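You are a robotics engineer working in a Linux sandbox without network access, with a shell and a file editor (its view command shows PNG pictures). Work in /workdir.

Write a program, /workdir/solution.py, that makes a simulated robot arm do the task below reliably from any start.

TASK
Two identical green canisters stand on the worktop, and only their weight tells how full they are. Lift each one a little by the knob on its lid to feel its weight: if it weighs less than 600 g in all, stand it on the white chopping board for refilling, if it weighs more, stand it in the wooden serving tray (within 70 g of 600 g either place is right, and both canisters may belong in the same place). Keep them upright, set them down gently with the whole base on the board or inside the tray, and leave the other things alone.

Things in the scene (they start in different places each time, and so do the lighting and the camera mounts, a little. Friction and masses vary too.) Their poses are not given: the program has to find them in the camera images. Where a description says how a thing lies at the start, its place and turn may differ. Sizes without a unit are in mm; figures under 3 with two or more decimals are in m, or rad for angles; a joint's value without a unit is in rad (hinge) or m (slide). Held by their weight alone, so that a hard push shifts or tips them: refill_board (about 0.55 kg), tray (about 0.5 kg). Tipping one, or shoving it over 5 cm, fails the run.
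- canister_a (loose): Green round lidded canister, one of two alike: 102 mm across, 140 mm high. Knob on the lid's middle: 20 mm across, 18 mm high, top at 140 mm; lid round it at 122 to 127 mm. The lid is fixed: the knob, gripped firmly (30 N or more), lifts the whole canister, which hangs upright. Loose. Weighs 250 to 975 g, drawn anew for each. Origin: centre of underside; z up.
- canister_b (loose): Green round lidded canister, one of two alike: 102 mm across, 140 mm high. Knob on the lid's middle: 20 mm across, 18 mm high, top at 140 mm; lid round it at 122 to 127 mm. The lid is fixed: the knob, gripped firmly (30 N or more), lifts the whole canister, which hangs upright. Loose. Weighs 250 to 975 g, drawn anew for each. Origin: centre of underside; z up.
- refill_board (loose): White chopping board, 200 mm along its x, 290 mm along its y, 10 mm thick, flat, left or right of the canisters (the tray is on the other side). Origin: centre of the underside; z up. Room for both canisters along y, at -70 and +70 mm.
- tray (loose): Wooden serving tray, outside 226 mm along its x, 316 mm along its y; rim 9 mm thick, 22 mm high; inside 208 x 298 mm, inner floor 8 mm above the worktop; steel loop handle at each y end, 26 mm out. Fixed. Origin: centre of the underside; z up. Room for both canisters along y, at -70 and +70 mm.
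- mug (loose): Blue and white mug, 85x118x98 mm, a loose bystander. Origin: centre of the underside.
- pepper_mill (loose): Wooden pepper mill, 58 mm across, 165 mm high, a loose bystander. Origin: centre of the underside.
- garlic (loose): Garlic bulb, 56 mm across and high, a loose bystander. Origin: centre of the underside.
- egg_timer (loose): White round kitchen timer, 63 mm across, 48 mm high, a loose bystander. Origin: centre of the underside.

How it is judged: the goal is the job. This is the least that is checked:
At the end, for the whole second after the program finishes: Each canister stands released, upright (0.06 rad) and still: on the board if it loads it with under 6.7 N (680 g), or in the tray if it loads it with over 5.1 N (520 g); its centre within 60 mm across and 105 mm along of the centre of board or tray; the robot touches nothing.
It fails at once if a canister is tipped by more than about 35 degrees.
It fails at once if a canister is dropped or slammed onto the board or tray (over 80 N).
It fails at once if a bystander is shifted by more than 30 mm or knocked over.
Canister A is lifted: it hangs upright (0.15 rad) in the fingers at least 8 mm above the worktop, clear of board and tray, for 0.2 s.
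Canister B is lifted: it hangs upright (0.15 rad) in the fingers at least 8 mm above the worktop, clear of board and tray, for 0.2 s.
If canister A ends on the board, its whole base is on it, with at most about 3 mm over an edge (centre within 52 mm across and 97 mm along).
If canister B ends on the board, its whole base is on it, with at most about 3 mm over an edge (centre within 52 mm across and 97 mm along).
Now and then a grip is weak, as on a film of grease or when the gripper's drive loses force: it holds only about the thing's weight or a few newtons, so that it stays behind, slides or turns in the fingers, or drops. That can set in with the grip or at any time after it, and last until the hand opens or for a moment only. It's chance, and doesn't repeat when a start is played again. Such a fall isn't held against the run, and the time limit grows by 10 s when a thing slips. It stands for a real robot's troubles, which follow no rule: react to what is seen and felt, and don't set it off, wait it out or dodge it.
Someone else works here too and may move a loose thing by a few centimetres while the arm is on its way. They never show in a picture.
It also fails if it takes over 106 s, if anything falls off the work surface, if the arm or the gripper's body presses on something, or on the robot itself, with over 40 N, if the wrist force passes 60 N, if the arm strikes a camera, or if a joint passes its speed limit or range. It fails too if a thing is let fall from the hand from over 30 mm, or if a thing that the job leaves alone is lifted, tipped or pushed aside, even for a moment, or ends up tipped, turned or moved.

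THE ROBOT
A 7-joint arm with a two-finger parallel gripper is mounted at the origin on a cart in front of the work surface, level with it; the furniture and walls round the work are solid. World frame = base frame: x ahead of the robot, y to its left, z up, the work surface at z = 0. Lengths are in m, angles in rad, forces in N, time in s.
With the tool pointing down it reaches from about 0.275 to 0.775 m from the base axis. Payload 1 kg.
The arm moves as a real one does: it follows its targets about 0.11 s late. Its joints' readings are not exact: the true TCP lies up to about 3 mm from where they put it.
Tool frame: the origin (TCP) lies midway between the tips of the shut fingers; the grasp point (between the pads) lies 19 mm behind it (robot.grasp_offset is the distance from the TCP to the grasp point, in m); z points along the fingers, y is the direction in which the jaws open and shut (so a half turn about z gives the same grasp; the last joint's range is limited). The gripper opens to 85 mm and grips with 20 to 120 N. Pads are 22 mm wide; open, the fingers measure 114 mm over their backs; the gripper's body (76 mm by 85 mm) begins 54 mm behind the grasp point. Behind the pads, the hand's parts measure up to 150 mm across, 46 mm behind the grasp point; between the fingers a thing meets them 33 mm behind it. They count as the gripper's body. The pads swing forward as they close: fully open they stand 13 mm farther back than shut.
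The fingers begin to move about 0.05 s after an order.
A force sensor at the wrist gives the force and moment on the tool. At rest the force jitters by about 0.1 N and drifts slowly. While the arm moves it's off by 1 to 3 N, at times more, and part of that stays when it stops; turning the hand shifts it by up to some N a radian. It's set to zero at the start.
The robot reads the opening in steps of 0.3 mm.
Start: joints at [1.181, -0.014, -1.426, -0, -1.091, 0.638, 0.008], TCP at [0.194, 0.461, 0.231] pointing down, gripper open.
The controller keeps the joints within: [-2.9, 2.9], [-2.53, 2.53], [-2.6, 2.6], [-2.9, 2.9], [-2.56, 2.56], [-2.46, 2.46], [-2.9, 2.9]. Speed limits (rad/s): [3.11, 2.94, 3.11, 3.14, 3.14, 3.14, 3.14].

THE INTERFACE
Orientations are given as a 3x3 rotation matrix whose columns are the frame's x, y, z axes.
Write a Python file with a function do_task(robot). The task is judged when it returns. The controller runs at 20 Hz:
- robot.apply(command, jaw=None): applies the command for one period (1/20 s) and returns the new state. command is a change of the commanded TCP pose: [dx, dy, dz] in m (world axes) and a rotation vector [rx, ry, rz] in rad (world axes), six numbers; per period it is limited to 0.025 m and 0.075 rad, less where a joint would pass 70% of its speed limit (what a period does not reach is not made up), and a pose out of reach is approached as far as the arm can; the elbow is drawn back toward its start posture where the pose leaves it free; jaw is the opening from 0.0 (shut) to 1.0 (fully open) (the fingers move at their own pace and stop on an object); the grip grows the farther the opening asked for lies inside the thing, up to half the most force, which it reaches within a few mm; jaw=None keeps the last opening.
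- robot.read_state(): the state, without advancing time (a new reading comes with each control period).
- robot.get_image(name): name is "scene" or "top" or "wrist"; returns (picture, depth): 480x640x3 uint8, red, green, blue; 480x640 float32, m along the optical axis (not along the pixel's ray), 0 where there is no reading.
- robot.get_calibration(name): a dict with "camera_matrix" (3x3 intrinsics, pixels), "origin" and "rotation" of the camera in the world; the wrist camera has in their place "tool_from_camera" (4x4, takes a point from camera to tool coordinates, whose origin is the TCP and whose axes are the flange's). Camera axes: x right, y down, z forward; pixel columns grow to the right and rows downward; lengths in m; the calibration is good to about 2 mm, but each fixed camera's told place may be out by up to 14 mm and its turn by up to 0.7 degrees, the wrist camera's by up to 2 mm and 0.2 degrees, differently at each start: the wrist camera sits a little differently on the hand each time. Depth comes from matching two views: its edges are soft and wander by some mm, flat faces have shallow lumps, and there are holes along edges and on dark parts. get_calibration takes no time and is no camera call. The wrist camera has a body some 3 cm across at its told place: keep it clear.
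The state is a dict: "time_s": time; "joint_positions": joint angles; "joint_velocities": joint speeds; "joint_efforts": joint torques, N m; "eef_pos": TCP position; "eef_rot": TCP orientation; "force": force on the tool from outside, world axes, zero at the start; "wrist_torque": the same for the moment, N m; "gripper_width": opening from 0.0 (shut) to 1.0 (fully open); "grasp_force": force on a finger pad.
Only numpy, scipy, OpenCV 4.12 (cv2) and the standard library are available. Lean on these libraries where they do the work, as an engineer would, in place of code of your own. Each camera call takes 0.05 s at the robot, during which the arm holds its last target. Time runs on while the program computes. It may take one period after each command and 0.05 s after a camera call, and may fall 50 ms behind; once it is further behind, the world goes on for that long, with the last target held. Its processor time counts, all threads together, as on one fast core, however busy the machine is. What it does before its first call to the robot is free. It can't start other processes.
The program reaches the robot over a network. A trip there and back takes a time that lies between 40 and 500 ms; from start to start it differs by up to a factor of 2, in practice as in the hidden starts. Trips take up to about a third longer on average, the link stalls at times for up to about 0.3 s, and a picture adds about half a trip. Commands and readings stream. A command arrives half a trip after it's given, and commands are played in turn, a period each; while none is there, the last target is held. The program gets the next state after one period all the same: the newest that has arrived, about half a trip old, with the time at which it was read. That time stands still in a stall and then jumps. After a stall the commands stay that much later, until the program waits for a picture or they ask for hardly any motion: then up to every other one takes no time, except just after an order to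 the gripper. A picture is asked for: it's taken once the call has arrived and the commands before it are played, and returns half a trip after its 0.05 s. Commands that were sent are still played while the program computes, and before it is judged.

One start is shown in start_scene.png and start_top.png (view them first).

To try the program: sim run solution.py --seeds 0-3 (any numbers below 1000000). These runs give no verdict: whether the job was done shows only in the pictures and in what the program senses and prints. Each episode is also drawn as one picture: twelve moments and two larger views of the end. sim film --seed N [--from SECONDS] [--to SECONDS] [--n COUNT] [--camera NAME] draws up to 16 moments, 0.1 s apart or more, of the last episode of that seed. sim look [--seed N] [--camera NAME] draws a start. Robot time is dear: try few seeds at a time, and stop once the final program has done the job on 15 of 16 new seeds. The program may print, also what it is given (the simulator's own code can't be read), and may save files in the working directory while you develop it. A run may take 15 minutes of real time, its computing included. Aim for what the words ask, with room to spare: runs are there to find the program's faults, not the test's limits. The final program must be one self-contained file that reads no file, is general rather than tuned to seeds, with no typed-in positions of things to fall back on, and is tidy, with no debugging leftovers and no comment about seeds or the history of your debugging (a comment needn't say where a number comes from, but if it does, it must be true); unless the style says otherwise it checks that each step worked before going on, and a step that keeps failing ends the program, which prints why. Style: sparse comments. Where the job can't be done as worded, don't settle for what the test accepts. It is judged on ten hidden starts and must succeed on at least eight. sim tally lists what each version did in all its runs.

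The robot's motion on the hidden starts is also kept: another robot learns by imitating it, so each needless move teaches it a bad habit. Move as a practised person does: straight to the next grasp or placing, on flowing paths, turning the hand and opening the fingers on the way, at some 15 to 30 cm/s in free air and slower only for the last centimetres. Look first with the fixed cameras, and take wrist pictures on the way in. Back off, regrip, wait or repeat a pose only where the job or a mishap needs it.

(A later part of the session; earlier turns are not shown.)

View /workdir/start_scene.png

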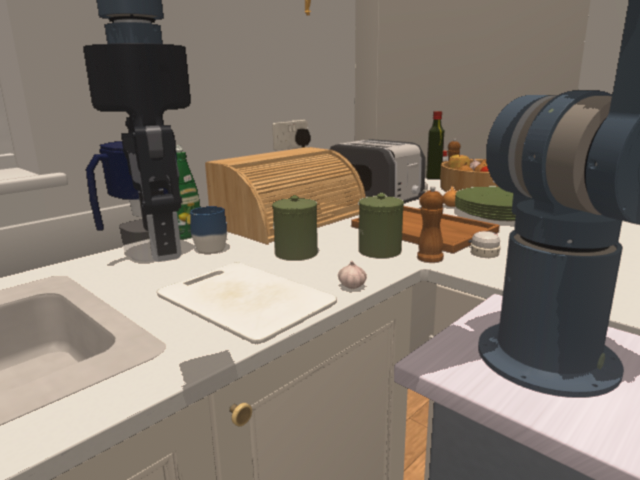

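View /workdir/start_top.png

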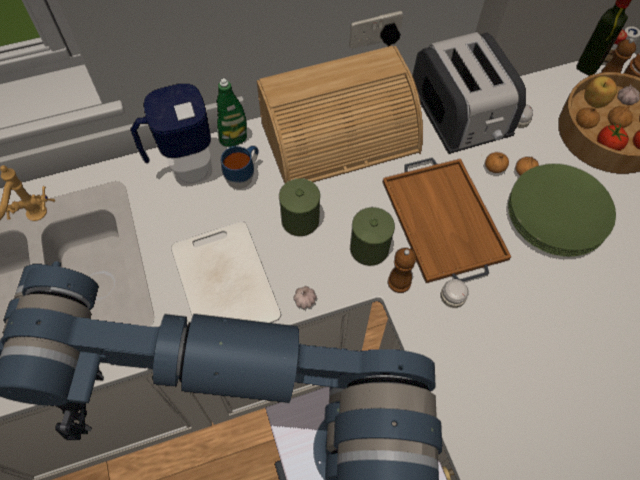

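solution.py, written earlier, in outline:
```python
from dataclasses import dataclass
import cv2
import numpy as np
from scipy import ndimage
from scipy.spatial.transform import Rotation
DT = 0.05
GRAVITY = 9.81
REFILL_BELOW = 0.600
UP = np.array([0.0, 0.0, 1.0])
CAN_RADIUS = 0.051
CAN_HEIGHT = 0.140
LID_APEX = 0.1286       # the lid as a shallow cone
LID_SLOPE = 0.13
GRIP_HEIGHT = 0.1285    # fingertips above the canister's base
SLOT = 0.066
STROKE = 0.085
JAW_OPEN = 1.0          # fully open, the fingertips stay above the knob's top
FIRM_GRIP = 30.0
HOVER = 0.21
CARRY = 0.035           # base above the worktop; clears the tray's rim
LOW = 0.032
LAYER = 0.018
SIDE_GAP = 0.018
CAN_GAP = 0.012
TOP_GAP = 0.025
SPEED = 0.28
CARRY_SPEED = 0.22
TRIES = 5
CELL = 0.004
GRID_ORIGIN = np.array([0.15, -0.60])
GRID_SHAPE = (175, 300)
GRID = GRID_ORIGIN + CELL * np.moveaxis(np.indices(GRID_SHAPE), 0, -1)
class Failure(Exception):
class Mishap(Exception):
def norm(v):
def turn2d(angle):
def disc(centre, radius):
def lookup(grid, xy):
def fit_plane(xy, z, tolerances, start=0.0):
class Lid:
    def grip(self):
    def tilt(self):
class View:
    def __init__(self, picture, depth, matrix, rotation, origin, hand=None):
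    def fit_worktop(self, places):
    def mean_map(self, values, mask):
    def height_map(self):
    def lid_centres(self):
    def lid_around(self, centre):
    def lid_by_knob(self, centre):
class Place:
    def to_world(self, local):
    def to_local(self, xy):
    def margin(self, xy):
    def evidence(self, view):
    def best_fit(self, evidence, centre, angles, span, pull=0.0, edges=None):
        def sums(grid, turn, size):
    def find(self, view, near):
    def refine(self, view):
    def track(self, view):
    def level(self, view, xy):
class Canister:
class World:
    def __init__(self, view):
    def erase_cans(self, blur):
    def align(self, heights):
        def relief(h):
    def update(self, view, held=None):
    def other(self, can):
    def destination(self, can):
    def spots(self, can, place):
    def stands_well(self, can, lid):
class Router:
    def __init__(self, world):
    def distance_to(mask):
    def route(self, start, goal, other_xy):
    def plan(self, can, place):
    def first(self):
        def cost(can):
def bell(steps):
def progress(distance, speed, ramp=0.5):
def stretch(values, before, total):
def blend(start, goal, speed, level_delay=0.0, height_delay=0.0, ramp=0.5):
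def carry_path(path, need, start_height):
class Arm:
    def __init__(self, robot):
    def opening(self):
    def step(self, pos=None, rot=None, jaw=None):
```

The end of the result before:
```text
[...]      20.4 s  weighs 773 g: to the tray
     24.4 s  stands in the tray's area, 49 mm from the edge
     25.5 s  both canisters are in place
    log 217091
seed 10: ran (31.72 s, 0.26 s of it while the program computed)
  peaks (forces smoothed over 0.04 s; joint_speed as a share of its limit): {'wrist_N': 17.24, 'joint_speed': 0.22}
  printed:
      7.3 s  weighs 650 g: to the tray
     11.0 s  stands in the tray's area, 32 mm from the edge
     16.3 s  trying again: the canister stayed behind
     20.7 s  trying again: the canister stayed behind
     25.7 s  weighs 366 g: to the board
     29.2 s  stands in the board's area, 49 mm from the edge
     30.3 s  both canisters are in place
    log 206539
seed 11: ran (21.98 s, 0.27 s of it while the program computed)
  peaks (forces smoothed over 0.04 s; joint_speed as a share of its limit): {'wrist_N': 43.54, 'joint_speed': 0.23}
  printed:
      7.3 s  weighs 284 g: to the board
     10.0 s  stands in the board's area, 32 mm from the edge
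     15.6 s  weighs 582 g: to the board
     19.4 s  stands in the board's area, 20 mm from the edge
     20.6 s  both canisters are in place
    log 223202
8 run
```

```bash
cd /workdir; python3 plot.py 221062 217091 206539 223202; cat > tr.py <<'E'
import pickle,sys,numpy as np
np.set_printoptions(precision=1,suppress=True,linewidth=200)
s0,L,I,W=pickle.load(open(f'data/run_{sys.argv[1]}.pkl','rb'))
p=s0['eef_pos'].copy()
for c,j,s in L:
    p=p+c[:3]
    if float(sys.argv[2])<=s['time_s']<=float(sys.argv[3]): print('%.2f'%s['time_s'],j,p*1e3,s['eef_pos']*1e3,s['force'],'%.1f %.1f'%(s['gripper_width']*85,s['grasp_force']))
E
python3 tr.py 206539 14.6 16.4; echo; python3 tr.py 217091 14.2 15.7; echo; python3 tr.py 223202 4.7 6.3
```

View /workdir/pics/p.png

```text
14.82 None [610.6   7.  126.5] [610.9   7.2 127.2] [ 1.1  1.4 -0.2] 84.9 0.0
14.87 0.0 [610.6   7.  126.5] [610.9   7.2 127.2] [ 1.1  1.  -0. ] 84.9 0.0
14.91 0.0 [610.6   7.  126.5] [611.    7.2 127.2] [ 1.2  1.1 -0.1] 84.9 0.0
14.97 0.0 [610.6   7.  126.5] [611.    7.2 127.2] [1.1 1.2 0. ] 84.9 0.0
15.02 0.0 [610.6   7.  126.5] [611.    7.2 127.2] [ 1.   1.  -0.1] 84.9 0.0
15.07 0.0 [610.6   7.  126.5] [611.    7.2 127.1] [ 1.1  1.1 -0.1] 80.6 0.0
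15.11 0.0 [610.6   7.  126.5] [611.    7.2 127.2] [1.2 1.1 0.1] 75.2 0.0
15.18 0.0 [610.6   7.  126.5] [611.    7.2 127.2] [ 1.1  1.  -0.1] 65.9 0.0
15.21 0.0 [610.6   7.  126.5] [611.    7.2 127.2] [ 1.   1.1 -0.1] 61.2 0.0
15.27 0.0 [610.6   7.  126.5] [611.1   7.2 127.2] [ 1.1  1.2 -0.2] 52.5 0.0
15.31 0.0 [610.6   7.  126.5] [611.1   7.2 127.2] [ 0.9  1.1 -0.1] 46.2 0.0
15.37 0.0 [610.6   7.  126.5] [611.1   7.2 127.2] [ 1.2  0.9 -0.1] 37.1 0.0
15.41 0.0 [610.6   7.  126.5] [611.1   7.2 127.2] [1.1 1.2 0. ] 30.8 0.0
15.47 0.0 [610.6   7.  126.5] [611.2   7.1 127.2] [ 1.1 -0.9  4.4] 21.4 2.3
15.50 0.0 [610.6   7.  126.5] [611.1   7.1 127.2] [ 1.2  1.9 -2.4] 16.4 37.4
15.56 0.0 [610.6   7.  126.5] [611.2   7.1 127.2] [1.4 0.7 0.9] 15.0 58.5
15.62 None [610.6   7.  126.6] [611.2   7.1 127.2] [ 0.8 -0.   1.5] 15.0 58.5
15.67 None [610.6   7.  127.1] [611.2   7.1 127.2] [ 0.9 -0.1  1.5] 15.0 58.5
15.72 None [610.6   7.  128.2] [611.2   7.1 127.2] [ 0.6 -0.7  2.7] 15.0 58.5
15.77 None [610.6   7.  130.3] [611.2   7.1 127.1] [ 0.5 -0.5  0.4] 16.4 27.1
15.82 None [610.6   7.  133.2] [611.2   7.  127.2] [ 0.8 -0.1 -0.8] 17.1 22.5
15.87 None [610.6   7.  136.9] [611.2   7.1 127.2] [ 1.   0.1 -0.9] 17.1 20.9
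15.92 None [610.6   7.  140.9] [611.2   7.  127.2] [ 1.   0.1 -0.8] 17.1 20.7
15.97 None [610.6   7.  145. ] [611.1   7.1 127.2] [1.8 0.  0.4] 17.1 20.6
16.02 None [610.6   7.  149.1] [610.8   7.1 127.2] [2.7 0.3 0.9] 17.1 20.6
16.05 None [610.6   7.  153.1] [610.2   7.1 127.5] [ 2.5  0.9 -1.7] 17.1 20.4
16.12 None [610.6   7.  156.7] [608.3   7.  129.6] [ 1.7  0.3 -2.4] 17.1 19.8
16.17 None [610.6   7.  159.7] [608.1   7.  133. ] [ 2.  -0.4 -2.3] 17.1 17.3
16.21 None [610.6   7.  161.7] [608.7   7.  137.1] [ 2.5  1.3 -0.3] 14.0 0.0
16.24 None [610.6   7.  162.9] [609.3   7.1 140.9] [2.1 0.7 0.9] 8.7 0.0
16.32 None [610.6   7.  163.4] [610.6   7.  149.5] [1.2 1.1 0.1] 0.3 0.0
16.37 1.0 [610.6   7.  163.4] [611.1   7.1 154.5] [1.1 0.8 0.7] 0.0 0.0

14.23 None [ 573.2 -149.7  129.4] [ 576.1 -147.5  127.7] [-2.9 -2.1 -0. ] 84.9 0.0
14.29 None [ 573.2 -149.7  129.4] [ 574.2 -148.9  128.8] [-2.5 -1.7 -0.3] 84.9 0.0
14.33 None [ 573.2 -149.7  129.4] [ 573.6 -149.5  129.5] [-1.9 -1.6  0.2] 84.9 0.0
14.39 0.0 [ 573.2 -149.7  129.4] [ 573.5 -149.6  130. ] [-1.5 -1.4 -0.1] 84.9 0.0
14.44 0.0 [ 573.2 -149.7  129.4] [ 573.5 -149.6  130. ] [-1.7 -1.5 -0.2] 84.9 0.0
14.47 0.0 [ 573.2 -149.7  129.4] [ 573.4 -149.6  130. ] [-1.9 -1.6 -0.3] 84.9 0.0
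14.54 0.0 [ 573.2 -149.7  129.4] [ 573.3 -149.6  130. ] [-1.6 -1.5 -0.6] 82.6 0.0
14.59 0.0 [ 573.2 -149.7  129.4] [ 573.3 -149.6  130. ] [-1.7 -1.6 -0.1] 76.2 0.0
14.64 0.0 [ 573.2 -149.7  129.4] [ 573.2 -149.6  130. ] [-1.7 -1.5  0.1] 69.6 0.0
14.69 0.0 [ 573.2 -149.7  129.4] [ 573.2 -149.5  129.9] [-1.7 -1.6 -0.1] 62.5 0.0
14.74 0.0 [ 573.2 -149.7  129.4] [ 573.1 -149.5  129.9] [-1.7 -1.7 -0.1] 55.2 0.0
14.79 0.0 [ 573.2 -149.7  129.4] [ 573.1 -149.5  129.9] [-1.6 -1.5 -0.2] 47.5 0.0
14.83 0.0 [ 573.2 -149.7  129.4] [ 573.1 -149.6  129.9] [-1.9 -1.7 -0.1] 41.1 0.0
14.89 0.0 [ 573.2 -149.7  129.4] [ 573.  -149.7  129.9] [-1.7 -1.5 -0. ] 32.1 0.0
14.94 0.0 [ 573.2 -149.7  129.4] [ 573.  -149.8  130. ] [-1.6 -1.6 -0.1] 24.1 0.0
14.99 0.0 [ 573.2 -149.7  129.4] [ 573.  -149.8  130. ] [-0.6  3.   3.8] 16.4 34.4
15.04 0.0 [ 573.2 -149.7  129.4] [ 573.  -149.8  130.1] [-3.  -0.7 11.5] 14.7 58.5
15.08 None [ 573.2 -149.7  129.5] [ 573.1 -149.8  130.1] [-3.1 -0.7 11.7] 14.7 58.4
15.14 None [ 573.2 -149.7  130. ] [ 573.  -149.8  130.1] [-3.  -0.6 11.7] 14.7 58.5
15.18 None [ 573.2 -149.7  131.2] [ 573.1 -149.8  129.9] [-1.7 -1.   1.2] 14.7 59.1
15.24 None [ 573.2 -149.7  133.3] [ 573.1 -149.8  129.9] [-1.9 -1.1  0.4] 16.4 23.9
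15.28 None [ 573.2 -149.7  136.4] [ 573.1 -149.8  129.9] [-0.6 -1.3  0.2] 17.1 19.4
15.34 None [ 573.2 -149.7  140.1] [ 573.1 -149.8  129.9] [-0.5 -1.5 -0.5] 17.1 18.3
15.38 None [ 573.2 -149.7  144.3] [ 573.  -149.8  129.9] [-0.4 -1.7 -0. ] 17.1 18.0
15.44 None [ 573.2 -149.7  148.6] [ 572.6 -149.7  130.5] [-1.5 -2.7 -2.2] 17.1 17.8
15.49 None [ 573.2 -149.7  152.7] [ 572.  -149.6  132.1] [-2.6 -2.6 -2.1] 17.1 17.3
15.53 None [ 573.2 -149.7  156.5] [ 571.7 -149.5  134.7] [-2.3 -2.6  0.1] 17.1 4.8
15.57 None [ 573.2 -149.7  159.5] [ 572.  -149.5  138.3] [-2.1 -0.7  0. ] 11.0 0.0
15.62 None [ 573.2 -149.7  161.7] [ 572.6 -149.7  143.4] [-2.1 -1.1  1.3] 3.0 0.0
15.68 1.0 [ 573.2 -149.7  161.7] [ 573.3 -149.9  149.6] [-2.2 -1.   0.4] 0.0 0.0

4.71 None [ 573.2 -197.2  126.9] [ 574.7 -197.6  164.6] [-1.9  0.7 -0.1] 84.9 0.0
4.77 None [ 573.2 -197.2  126.4] [ 573.5 -197.2  154.1] [-2.4  2.3 -0.7] 84.9 0.0
4.82 None [ 573.2 -197.2  126.2] [ 572.7 -196.8  145.9] [-1.6  1.1 -0.6] 84.9 0.0
5.20 None [ 573.2 -197.2  126.2] [ 573.5 -197.   127.3] [-1.1  1.2  0.1] 84.9 0.0
5.25 0.0 [ 573.2 -197.2  126.2] [ 573.6 -197.   127.2] [-1.1  1.1 -0. ] 84.9 0.0
5.31 0.0 [ 573.2 -197.2  126.2] [ 573.6 -197.   127.2] [-1.1  1.   0.2] 84.9 0.0
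5.36 0.0 [ 573.2 -197.2  126.2] [ 573.6 -197.   127.2] [-1.1  1.1  0. ] 84.9 0.0
5.41 0.0 [ 573.2 -197.2  126.2] [ 573.6 -197.   127.3] [-1.2  1.   0. ] 82.6 0.0
5.46 0.0 [ 573.2 -197.2  126.2] [ 573.6 -197.   127.2] [-1.2  1.1 -0. ] 76.2 0.0
5.52 0.0 [ 573.2 -197.2  126.2] [ 573.7 -197.   127.2] [-1.1  1.2  0.3] 68.2 0.0
5.56 0.0 [ 573.2 -197.2  126.2] [ 573.7 -197.   127.2] [-1.1  1.1  0.2] 62.5 0.0
5.61 0.0 [ 573.2 -197.2  126.2] [ 573.7 -197.   127.2] [-1.3  1.   0.1] 55.2 0.0
5.66 0.0 [ 573.2 -197.2  126.2] [ 573.7 -197.   127.2] [-1.1  1.2 -0. ] 47.5 0.0
5.71 0.0 [ 573.2 -197.2  126.2] [ 573.8 -197.   127.2] [-1.2  0.9  0.1] 39.8 0.0
5.75 0.0 [ 573.2 -197.2  126.2] [ 573.8 -197.   127.3] [-1.1  1.   0.2] 33.4 0.0
5.81 0.0 [ 573.2 -197.2  126.2] [ 573.8 -197.   127.2] [-1.2  1.   0.1] 24.1 0.0
5.86 0.0 [ 573.2 -197.2  126.2] [ 573.9 -197.   127.3] [-0.8  3.2  5.6] 16.4 37.8
5.91 0.0 [ 573.2 -197.2  126.2] [ 573.9 -196.9  127.3] [-0.4  4.2  6.7] 15.0 58.5
5.95 None [ 573.2 -197.2  126.3] [ 573.9 -196.8  127.3] [-0.5  3.6  6.2] 15.0 58.5
6.02 None [ 573.2 -197.2  126.8] [ 573.9 -196.7  127.3] [-0.6  3.3  5.6] 15.0 58.5
6.07 None [ 573.2 -197.2  128. ] [ 573.9 -196.7  127.3] [-0.7  3.3  5.9] 15.0 58.5
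6.11 None [ 573.2 -197.2  130.1] [ 574.  -196.7  127.3] [-0.6  3.5  5.9] 15.0 58.5
6.15 None [ 573.2 -197.2  133. ] [ 573.9 -196.8  127.3] [-0.6  3.5  5.9] 15.0 58.5
6.21 None [ 573.2 -197.2  136.7] [ 573.9 -196.7  127.3] [-0.6  3.4  5.8] 15.0 58.5
6.25 None [ 573.2 -197.2  140.7] [ 573.9 -196.8  127.3] [-0.5  3.4  5.8] 15.0 58.5
```

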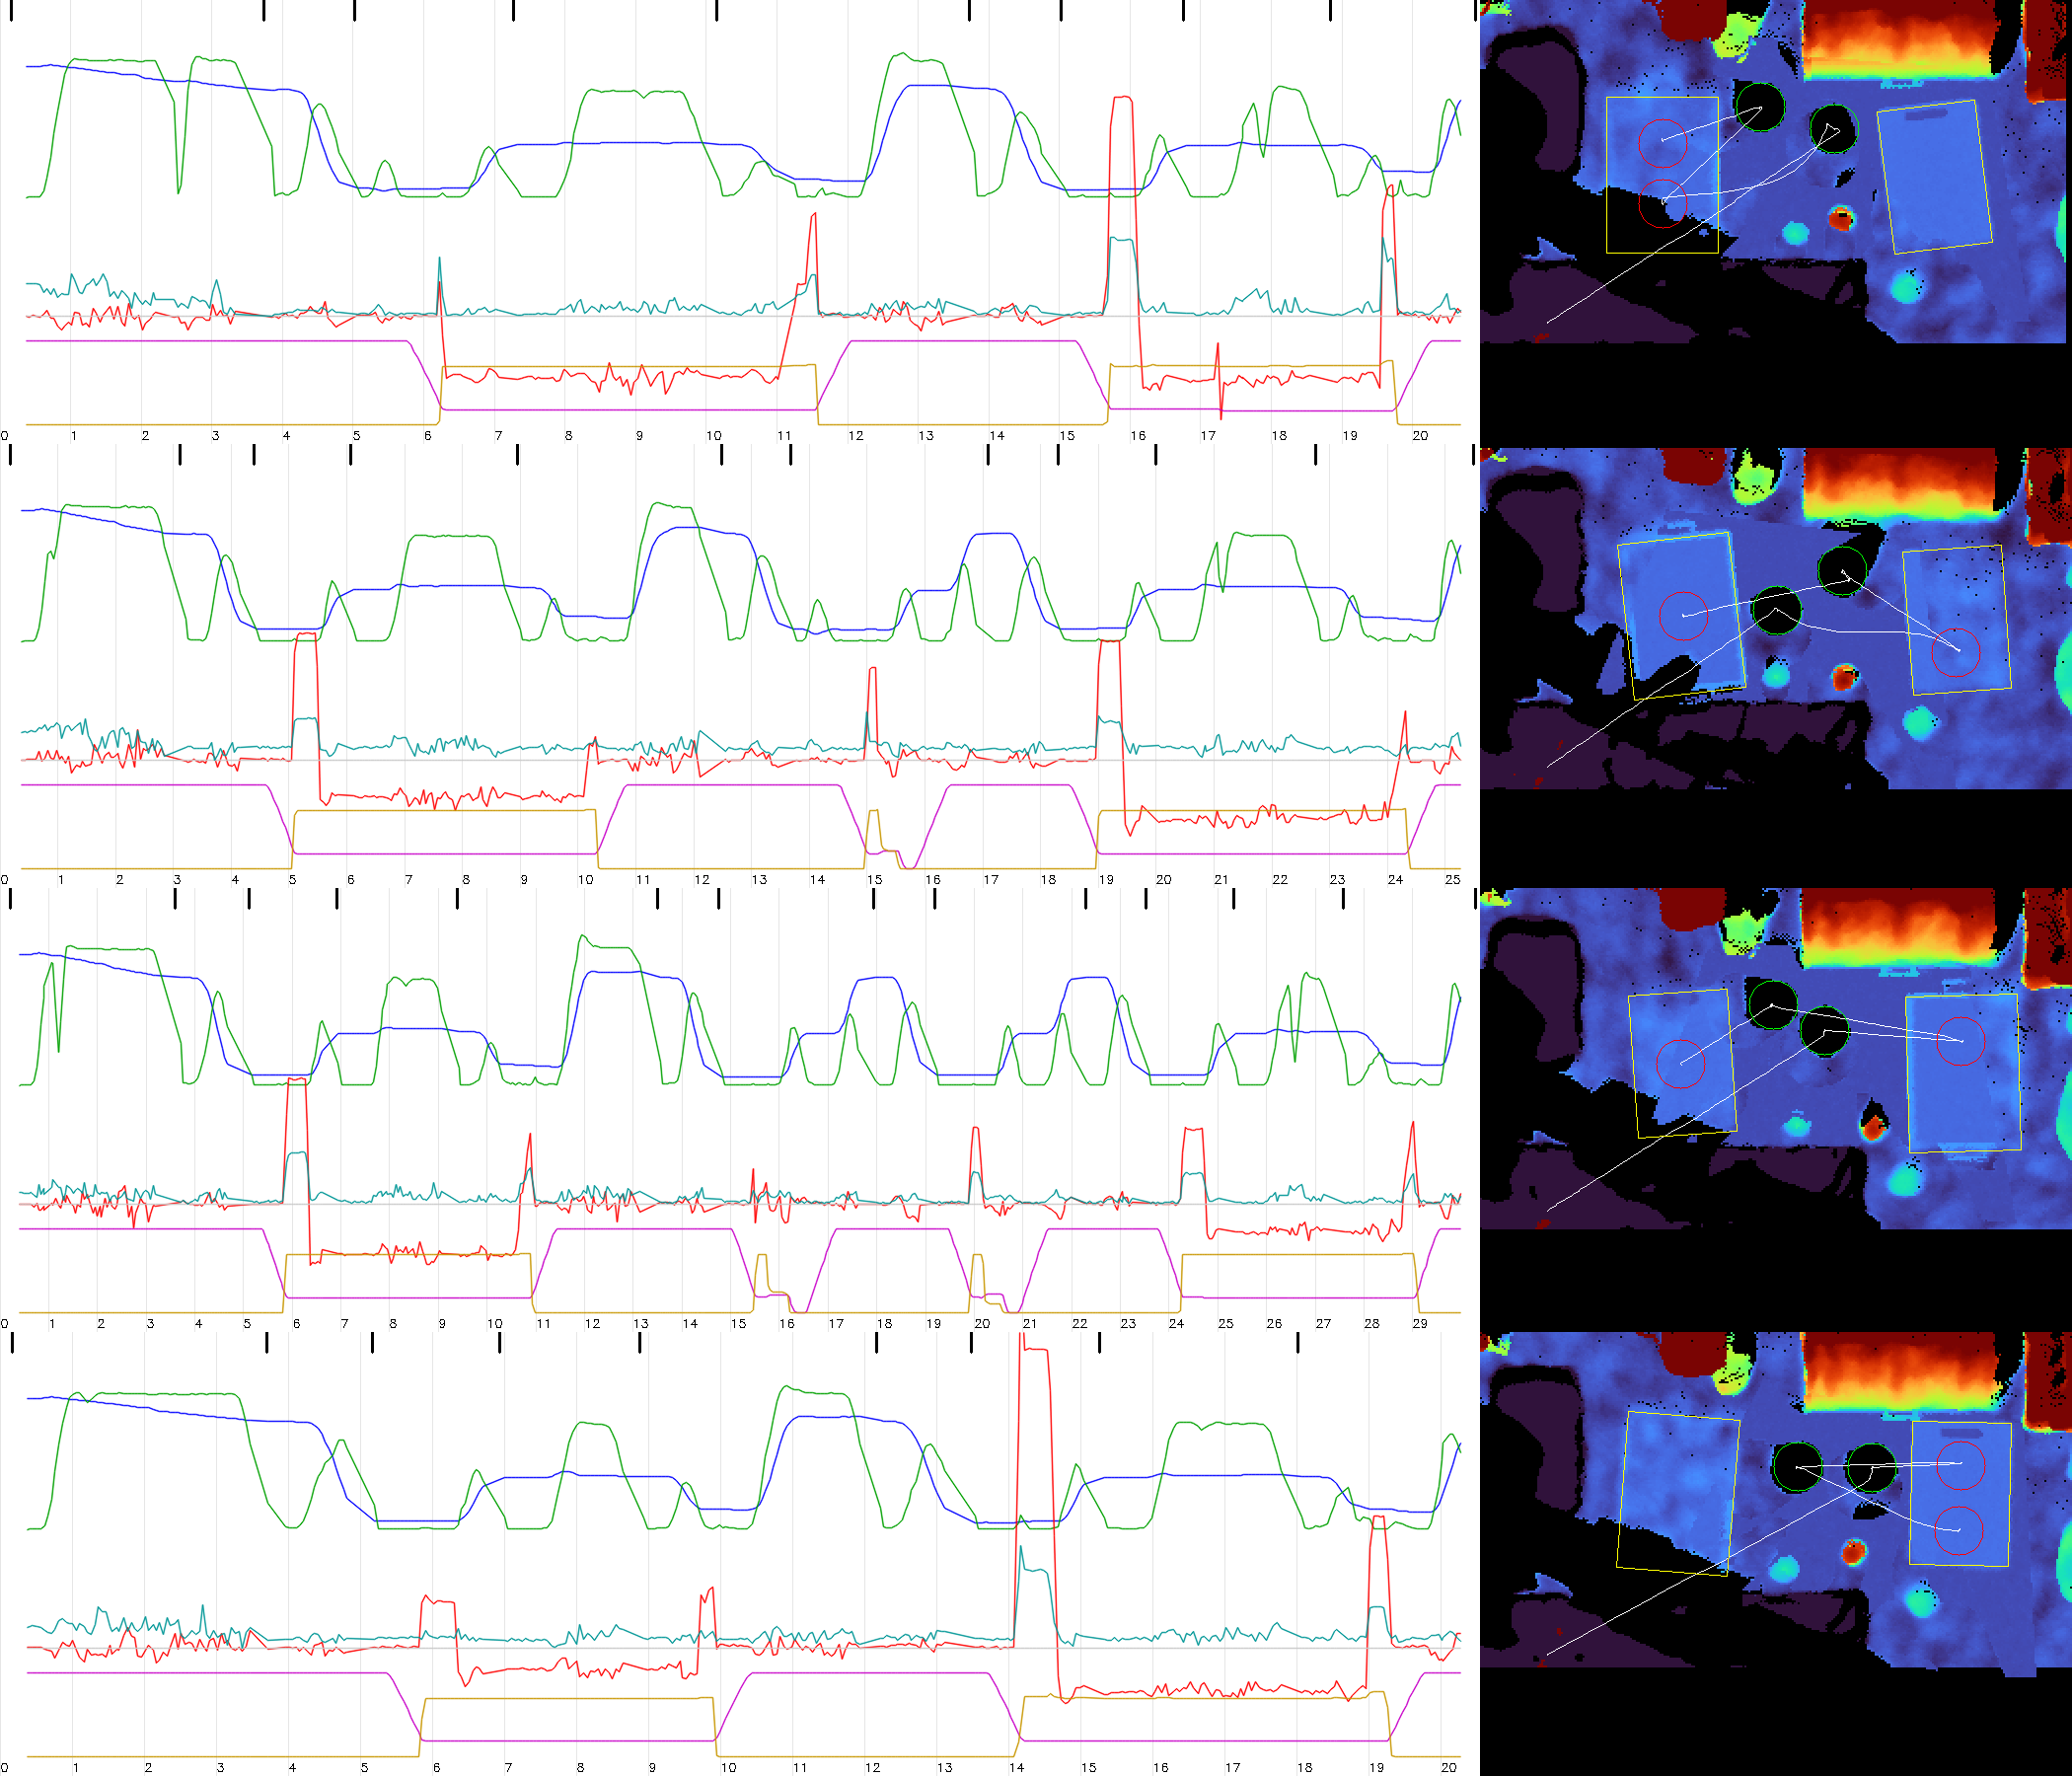

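```bash
cd /workdir; cat > an3.py <<'E'
import pickle,glob,numpy as np,sys,os
from solution import *
np.set_printoptions(precision=1,suppress=True,linewidth=200)
def mk(x):
    n,(im,d),c,s,i=x;T=c['tool_from_camera'];R=s['eef_rot'];p=s['eef_pos']
    return View(im,d,c['camera_matrix'],R@T[:3,:3],p+R@T[:3,3],p)
for f in (['data/run_%s.pkl'%a for a in sys.argv[1:]] or sorted(glob.glob('data/run_*'),key=os.path.getmtime)):
    s0,L,I,W=pickle.load(open(f,'rb'))
    g=np.array([l[2]['grasp_force'] for l in L]);F=np.array([l[2]['force'] for l in L]);w=np.array([l[2]['gripper_width']*85 for l in L])
    for i in [i for i in range(1,len(L)) if L[i][1]==0.0 and L[i-1][1]!=0.0]:
        k=max(j for j,x in enumerate(I) if x[4]<=i);v=mk(I[k]);p=L[i+3][2]['eef_pos']
        lid=v.lid_by_knob(p[:2])
        if lid is None: print(f,'none');continue
        m=norm(v.points[:,:2]-p[:2])<.03;tab=np.median((v.points[:,2]-v.height)[m])
        j=i+np.argmax(g[i:]>50)
        v2=mk(I[k+1]);p2=I[k+1][3]['eef_pos'];l2=v2.lid_around(p2[:2])
        o='%s tcp %.1f base %.1f table %.1f  tcp-base %.1f  off %s  F %s w %.1f'%(f[9:15],p[2]*1e3,lid.base[2]*1e3,tab*1e3,(p[2]-lid.base[2])*1e3,(lid.grip[:2]-p[:2])*1e3,F[j+2]-F[i+3],w[j+2])
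        if w[I[k+1][4]]<20 and l2 is not None:
            a=I[k+1][4];b=I[k+2][4];v3=mk(I[k+2]);p3=I[k+2][3]['eef_pos'];l3=v3.lid_around(p3[:2])
            r=b+np.argmax(w[b:]>24);e=np.median(F[r:r+3,2])
            if l3 is not None: o+=' | hang %.1f tilt %.3f -> %.1f %.3f | m1 %.0f m2 %.0f  set F %.0f dz %.1f'%((p2[2]-l2.base[2])*1e3,l2.tilt,(p3[2]-l3.base[2])*1e3,l3.tilt,(np.median(F[i:i+8,2])-F[a+1:a+7,2].mean())/.00981,(e-F[b:b+3,2].mean())/.00981,F[b:r,2].max()-e,(L[r-3][2]['eef_pos'][2]-p[2])*1e3)
        print(o)
E
python3 an3.py; python3 tr.py 221062 17.0 17.5;python3 tr.py 221062 18.9 19.9;python3 tr.py 223202 13.9 14.4; python3 tr.py 223202 18.3 19.4
```

```text
200520 tcp 130.9 base 0.7 table 1.5  tcp-base 130.2  off [0.7 0.1]  F [-2.9 -5.1 13.7] w 14.7 | hang 130.2 tilt 0.017 -> 130.3 0.009 | m1 561 m2 546  set F 9 dz 10.2
200520 tcp 128.7 base 0.7 table 1.5  tcp-base 128.0  off [ 0.7 -2. ]  F [-0.2 -0.7 -0.1] w 14.7 | hang 127.6 tilt 0.019 -> 127.6 0.008 | m1 412 m2 397  set F 6 dz 9.9
192916 tcp 129.9 base 0.2 table 0.3  tcp-base 129.6  off [-1.   0.3]  F [-2.5  5.2 15.8] w 14.7 | hang 129.6 tilt 0.019 -> 129.7 0.024 | m1 722 m2 729  set F 9 dz 8.3
192916 tcp 128.0 base 0.4 table 0.4  tcp-base 127.5  off [0.6 0.2]  F [-2.2  0.1 10.5] w 15.0 | hang 127.6 tilt 0.003 -> 127.6 0.015 | m1 765 m2 753  set F 11 dz 8.1
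190402 tcp 129.5 base 0.2 table 0.2  tcp-base 129.3  off [-0.7  0.6]  F [-0.9 -0.5  7.1] w 14.7 | hang 129.3 tilt 0.026 -> 129.3 0.020 | m1 338 m2 335  set F 10 dz 10.1
190402 tcp 127.9 base 0.2 table 0.2  tcp-base 127.7  off [ 1.1 -1.9]  F [-1.4  0.5 12.5] w 14.7 | hang 127.9 tilt 0.006 -> 127.9 0.008 | m1 682 m2 683  set F 6 dz 8.2
207235 tcp 128.7 base -0.8 table -0.7  tcp-base 129.4  off [-1.2 -0.3]  F [-2.7  0.9 15.1] w 14.7 | hang 129.5 tilt 0.006 -> 129.6 0.007 | m1 532 m2 513  set F 11 dz 10.3
207235 tcp 127.3 base -0.7 table -0.6  tcp-base 128.0  off [ 1.3 -2.1]  F [-1.   0.6 11.1] w 14.7 | hang 128.1 tilt 0.026 -> 128.2 0.017 | m1 834 m2 842  set F 11 dz 8.2
201212 tcp 129.5 base 0.0 table 0.1  tcp-base 129.5  off [ 0.3 -1. ]  F [-1.1  0.3  8.8] w 14.7 | hang 129.5 tilt 0.020 -> 129.6 0.015 | m1 722 m2 700  set F 6 dz 8.2
201212 tcp 128.6 base -0.0 table 0.1  tcp-base 128.6  off [ 0.1 -0.1]  F [-0.4 -0.2  0.9] w 14.7 | hang 128.9 tilt 0.008 -> 128.9 0.017 | m1 827 m2 865  set F 6 dz 8.4
219757 tcp 128.3 base -1.1 table -0.7  tcp-base 129.4  off [ 0.1 -0.1]  F [-1.5 -0.4 13.2] w 15.0 | hang 129.4 tilt 0.015 -> 129.5 0.012 | m1 629 m2 618  set F 5 dz 8.3
219757 tcp 126.7 base -1.1 table -0.7  tcp-base 127.8  off [ 1.1 -0.1]  F [-1.5  0.4 18.1] w 15.0 | hang 127.9 tilt 0.020 -> 127.9 0.009 | m1 757 m2 731  set F 3 dz 8.4
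215515 tcp 131.7 base 1.6 table 2.3  tcp-base 130.0  off [-0.4  0.7]  F [-0.7  1.2  5.1] w 14.4 | hang 130.0 tilt 0.006 -> 130.0 0.008 | m1 507 m2 500  set F 10 dz 10.0
215515 tcp 129.9 base 1.6 table 2.3  tcp-base 128.3  off [ 1.6 -2. ]  F [-3.2  1.8 16.3] w 14.7 | hang 128.4 tilt 0.021 -> 128.5 0.005 | m1 597 m2 565  set F 11 dz 10.3
196690 tcp 129.2 base -1.1 table -0.1  tcp-base 130.3  off [-0.1  0.7]  F [-1.7  1.   9.9] w 14.7 | hang 130.0 tilt 0.021 -> 130.0 0.007 | m1 690 m2 696  set F 9 dz 7.9
196690 tcp 127.1 base -1.2 table -0.2  tcp-base 128.3  off [1.4 0.1]  F [-2.6 -0.2 15.4] w 14.7 | hang 128.3 tilt 0.012 -> 128.3 0.010 | m1 301 m2 318  set F 9 dz 10.3
221062 tcp 127.3 base -1.2 table -2.1  tcp-base 128.5  off [-0.3 -0.9]  F [ 0.3 -0.1 -7.3] w 14.7 | hang 128.5 tilt 0.017 -> 128.5 0.011 | m1 787 m2 797  set F 13 dz 8.0
221062 tcp 126.4 base -1.0 table -1.9  tcp-base 127.4  off [-0.1  0.6]  F [-4.5 -8.8 27.9] w 15.4 | hang 128.0 tilt 0.014 -> 134.2 0.079 | m1 837 m2 862  set F 16 dz 15.6
223202 tcp 127.3 base -2.0 table -2.6  tcp-base 129.3  off [-0.6  0.4]  F [0.6 2.3 5.6] w 15.0 | hang 129.1 tilt 0.014 -> 129.1 0.012 | m1 282 m2 320  set F 7 dz 10.2
223202 tcp 125.8 base -1.8 table -2.5  tcp-base 127.6  off [ 1.5 -1.4]  F [-9.1  5.3 37.8] w 15.4 | hang 128.7 tilt 0.013 -> 128.7 0.015 | m1 583 m2 573  set F 17 dz 11.2
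217091 tcp 130.6 base 0.9 table 1.8  tcp-base 129.7  off [-0.6 -0.5]  F [-2.9  2.9 16.3] w 14.7 | hang 129.8 tilt 0.006 -> 129.9 0.018 | m1 483 m2 491  set F 3 dz 10.3
217091 tcp 130.0 base 0.9 table 1.7  tcp-base 129.1  off [-0.1 -0.2]  F [-1.5  0.9 12.3] w 14.7
217091 tcp 130.8 base 0.9 table 1.9  tcp-base 129.9  off [ 0.7 -0.9]  F [-2.3  2.9 15.2] w 14.7 | hang 130.0 tilt 0.036 -> 130.1 0.015 | m1 770 m2 733  set F 6 dz 8.3
206539 tcp 129.0 base -0.8 table -0.3  tcp-base 129.8  off [-0.5  0.4]  F [-2.7 -6.1 15.9] w 14.7 | hang 129.6 tilt 0.017 -> 129.7 0.018 | m1 649 m2 641  set F 9 dz 8.1
206539 tcp 127.2 base -0.8 table -0.3  tcp-base 128.0  off [ 0.1 -2.2]  F [-0.2 -1.2  1.6] w 15.0
206539 tcp 128.8 base -1.0 table -0.5  tcp-base 129.7  off [0.6 0.2]  F [-0.6 -3.9  9.4] w 15.0
206539 tcp 128.7 base -0.9 table -0.4  tcp-base 129.6  off [ 1.  -0.1]  F [-0.4 -4.1  9.5] w 15.0 | hang 129.4 tilt 0.009 -> 129.4 0.013 | m1 368 m2 338  set F 11 dz 10.0
17.04 None [630.   31.2 163.5] [630.1  31.5 164. ] [-1.3  4.1 -8.2] 15.0 59.5
17.09 None [630.   31.2 163.5] [630.1  31.4 164. ] [-1.5  4.1 -8.2] 15.0 59.5
17.13 None [629.9  31.3 163.5] [630.1  31.5 164. ] [-1.3  4.1 -8.1] 15.0 59.4
17.18 None [629.8  31.8 163.4] [630.1  31.5 164. ] [-1.4  4.1 -8.1] 15.0 59.4
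17.24 None [629.3  33.2 163.3] [630.1  31.5 164.1] [-1.2  3.8 -3.4] 15.0 58.6
17.28 None [628.4  35.9 163.2] [629.9  31.5 163.8] [ -1.4   4.3 -13.1] 14.4 58.8
17.33 None [626.9  40.3 163.1] [629.9  31.6 164.1] [-1.8  3.7 -8.4] 13.7 58.6
17.39 None [624.9  46.3 163. ] [629.9  32.3 164.2] [-1.2  3.8 -8.8] 13.7 58.5
17.44 None [622.3  54.  163. ] [629.8  33.6 164.7] [-1.   3.  -8.4] 13.7 58.5
17.49 None [619.3  62.9 163. ] [629.4  36.2 165.7] [-0.8  1.7 -8.4] 13.7 58.6
18.94 None [564.  228.  162.5] [563.1 228.1 164. ] [-1.3  4.  -8.4] 13.4 59.3
18.99 None [564.  228.  161.6] [563.3 228.2 164.2] [-1.2  4.  -7.9] 13.4 59.3
19.03 None [564.  228.  159.9] [563.4 228.3 164.3] [-1.4  3.9 -7.8] 13.4 59.3
19.09 None [564.  228.  157.6] [563.6 228.3 164.2] [-1.6  4.  -8. ] 13.4 59.2
19.13 None [564.  228.  154.7] [563.5 228.3 163.8] [-1.7  3.7 -7.8] 13.4 59.2
19.19 None [564.  228.  151.5] [563.4 228.3 163. ] [-2.   4.1 -8.2] 13.4 59.2
19.23 None [564.  228.  148.3] [563.8 228.4 162.4] [-1.9  4.5 -8.4] 13.4 59.2
19.29 None [564.  228.  145.4] [565.5 228.8 161.3] [-0.9  4.1 -7.3] 13.4 59.3
19.33 None [564.  228.  143.1] [566.4 229.  159.4] [ 0.3  3.9 -7.4] 13.4 59.3
19.38 None [564.  228.  141.4] [566.5 229.  156.7] [ 0.6  4.4 -7.1] 13.4 59.3
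19.43 None [564.  228.  140.5] [565.8 228.7 151.9] [-1.2  4.4 -7.2] 13.4 59.3
19.48 None [564.  228.  140.1] [564.9 228.4 147.8] [-1.2  4.5 -7.9] 13.4 59.2
19.53 None [564. 228. 140.] [564.  228.  144.4] [-0.5  4.2 -9.1] 13.4 59.2
19.58 None [564.  228.  139.8] [563.3 227.8 142.2] [-11.    3.   13.3] 13.4 62.1
19.64 1.0 [564.  228.  139.8] [563.1 228.  142. ] [-8.   3.5 16.1] 13.4 64.6
19.68 1.0 [564.  228.  139.8] [563.1 228.1 142. ] [-8.4  3.2 16.6] 13.4 64.7
19.73 1.0 [564.  228.  139.8] [563.1 228.2 142. ] [-8.3  2.9 16.6] 13.4 64.7
19.78 1.0 [564.  228.  139.8] [563.5 228.3 141.9] [-2.3  4.1  0. ] 18.4 0.2
19.82 1.0 [564.  228.  139.8] [564.9 228.8 142. ] [-1.4  4.3  0.6] 24.4 0.0
19.88 1.0 [564.  228.  139.8] [565.5 229.  142. ] [-1.4  4.1  0.2] 31.8 0.0
13.94 0.0 [573.5 -44.1 124.9] [574.  -43.8 125.8] [-1.   1.2  0. ] 53.8 0.0
13.98 0.0 [573.5 -44.1 124.9] [574.  -43.8 125.8] [-1.   1.1 -0. ] 47.5 0.0
14.03 0.0 [573.5 -44.1 124.9] [574.  -43.9 125.8] [-1.2  1.4  0.1] 39.8 0.0
14.07 0.0 [573.5 -44.1 124.9] [574.1 -43.9 125.8] [-1.   1.2  0. ] 33.4 0.0
14.14 0.0 [573.5 -44.1 124.9] [574.3 -44.7 126.2] [-6.2 -4.7 28.7] 22.7 14.7
14.17 0.0 [573.5 -44.1 124.9] [574.7 -44.2 126.5] [-4.3 14.9 49. ] 18.7 29.9
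14.22 0.0 [573.5 -44.1 124.9] [575.  -43.4 126.7] [-9.8  7.6 37.6] 15.4 60.7
14.29 None [573.5 -44.1 125. ] [574.9 -43.3 126.7] [-10.1   6.6  38. ] 15.4 60.7
14.33 None [573.5 -44.1 125.5] [574.9 -43.3 126.7] [-10.2   6.5  37.8] 15.4 60.7
14.38 None [573.5 -44.1 126.7] [574.9 -43.3 126.7] [-10.2   6.6  37.8] 15.4 60.7
18.32 None [ 445.9 -374.   154.6] [ 446.1 -373.3  164.4] [-1.2  1.1 -5.7] 15.0 58.9
18.35 None [ 445.9 -374.   151.1] [ 446.2 -373.3  164.2] [-1.   1.  -5.5] 15.0 58.9
18.43 None [ 445.9 -374.   147.5] [ 446.5 -373.5  163.5] [-1.6  1.4 -5.8] 15.0 58.9
18.47 None [ 445.9 -374.   144. ] [ 447.2 -374.1  162.7] [-1.8  1.3 -5.3] 15.0 59.0
18.52 None [ 445.9 -374.   140.9] [ 448.1 -374.9  160.5] [-1.   0.3 -4.9] 15.0 59.1
18.54 None [ 445.9 -374.   138.3] [ 448.3 -375.   158.9] [-0.5  0.1 -4.1] 15.0 59.2
18.54 None [ 445.9 -374.   136.5] [ 448.3 -375.   158.9] [-0.5  0.1 -4.1] 15.0 59.2
18.54 None [ 445.9 -374.   135.5] [ 448.3 -375.   158.9] [-0.5  0.1 -4.1] 15.0 59.2
18.72 None [ 445.9 -374.   135. ] [ 446.1 -373.2  144.1] [-1.1  1.3 -6.9] 15.0 58.9
18.77 None [ 445.9 -374.   135. ] [ 445.5 -372.8  141.4] [-1.7  1.2 -6.1] 15.0 58.8
18.82 None [ 445.9 -374.   134.7] [ 445.4 -372.6  140.3] [-1.4  1.5 -5.6] 15.0 58.8
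18.88 None [ 445.9 -374.   134.5] [ 446.  -373.1  139.7] [-0.8  1.  -5. ] 15.0 58.9
18.92 None [ 445.9 -374.   134.3] [ 446.6 -373.7  139.1] [-0.7  1.  -4.9] 15.0 59.0
18.96 None [ 445.9 -374.   134.1] [ 446.9 -373.9  138.2] [-0.9  1.  -5.2] 15.0 59.1
19.02 None [ 445.9 -374.   133.9] [ 446.5 -373.6  137.1] [-4.3  6.5 12.6] 15.0 64.1
19.07 1.0 [ 445.9 -374.   133.9] [ 446.5 -373.6  137. ] [-4.3  6.6 16.7] 15.0 65.7
19.12 1.0 [ 445.9 -374.   133.9] [ 446.5 -373.6  137. ] [-4.1  6.6 16.7] 15.0 65.7
19.16 1.0 [ 445.9 -374.   133.9] [ 446.5 -373.6  137. ] [-4.2  6.6 16.6] 15.0 65.7
19.21 1.0 [ 445.9 -374.   133.9] [ 446.5 -373.6  137. ] [-3.9  6.7 16.7] 15.0 65.7
19.27 1.0 [ 445.9 -374.   133.9] [ 446.5 -373.6  137. ] [-3.1  3.8 11.2] 15.7 49.8
19.32 1.0 [ 445.9 -374.   133.9] [ 446.9 -373.9  136.7] [-0.9  1.3  0.5] 22.1 0.0
19.37 1.0 [ 445.9 -374.   133.9] [ 447.3 -374.3  136.3] [-1.   0.8  0. ] 29.4 0.0
```

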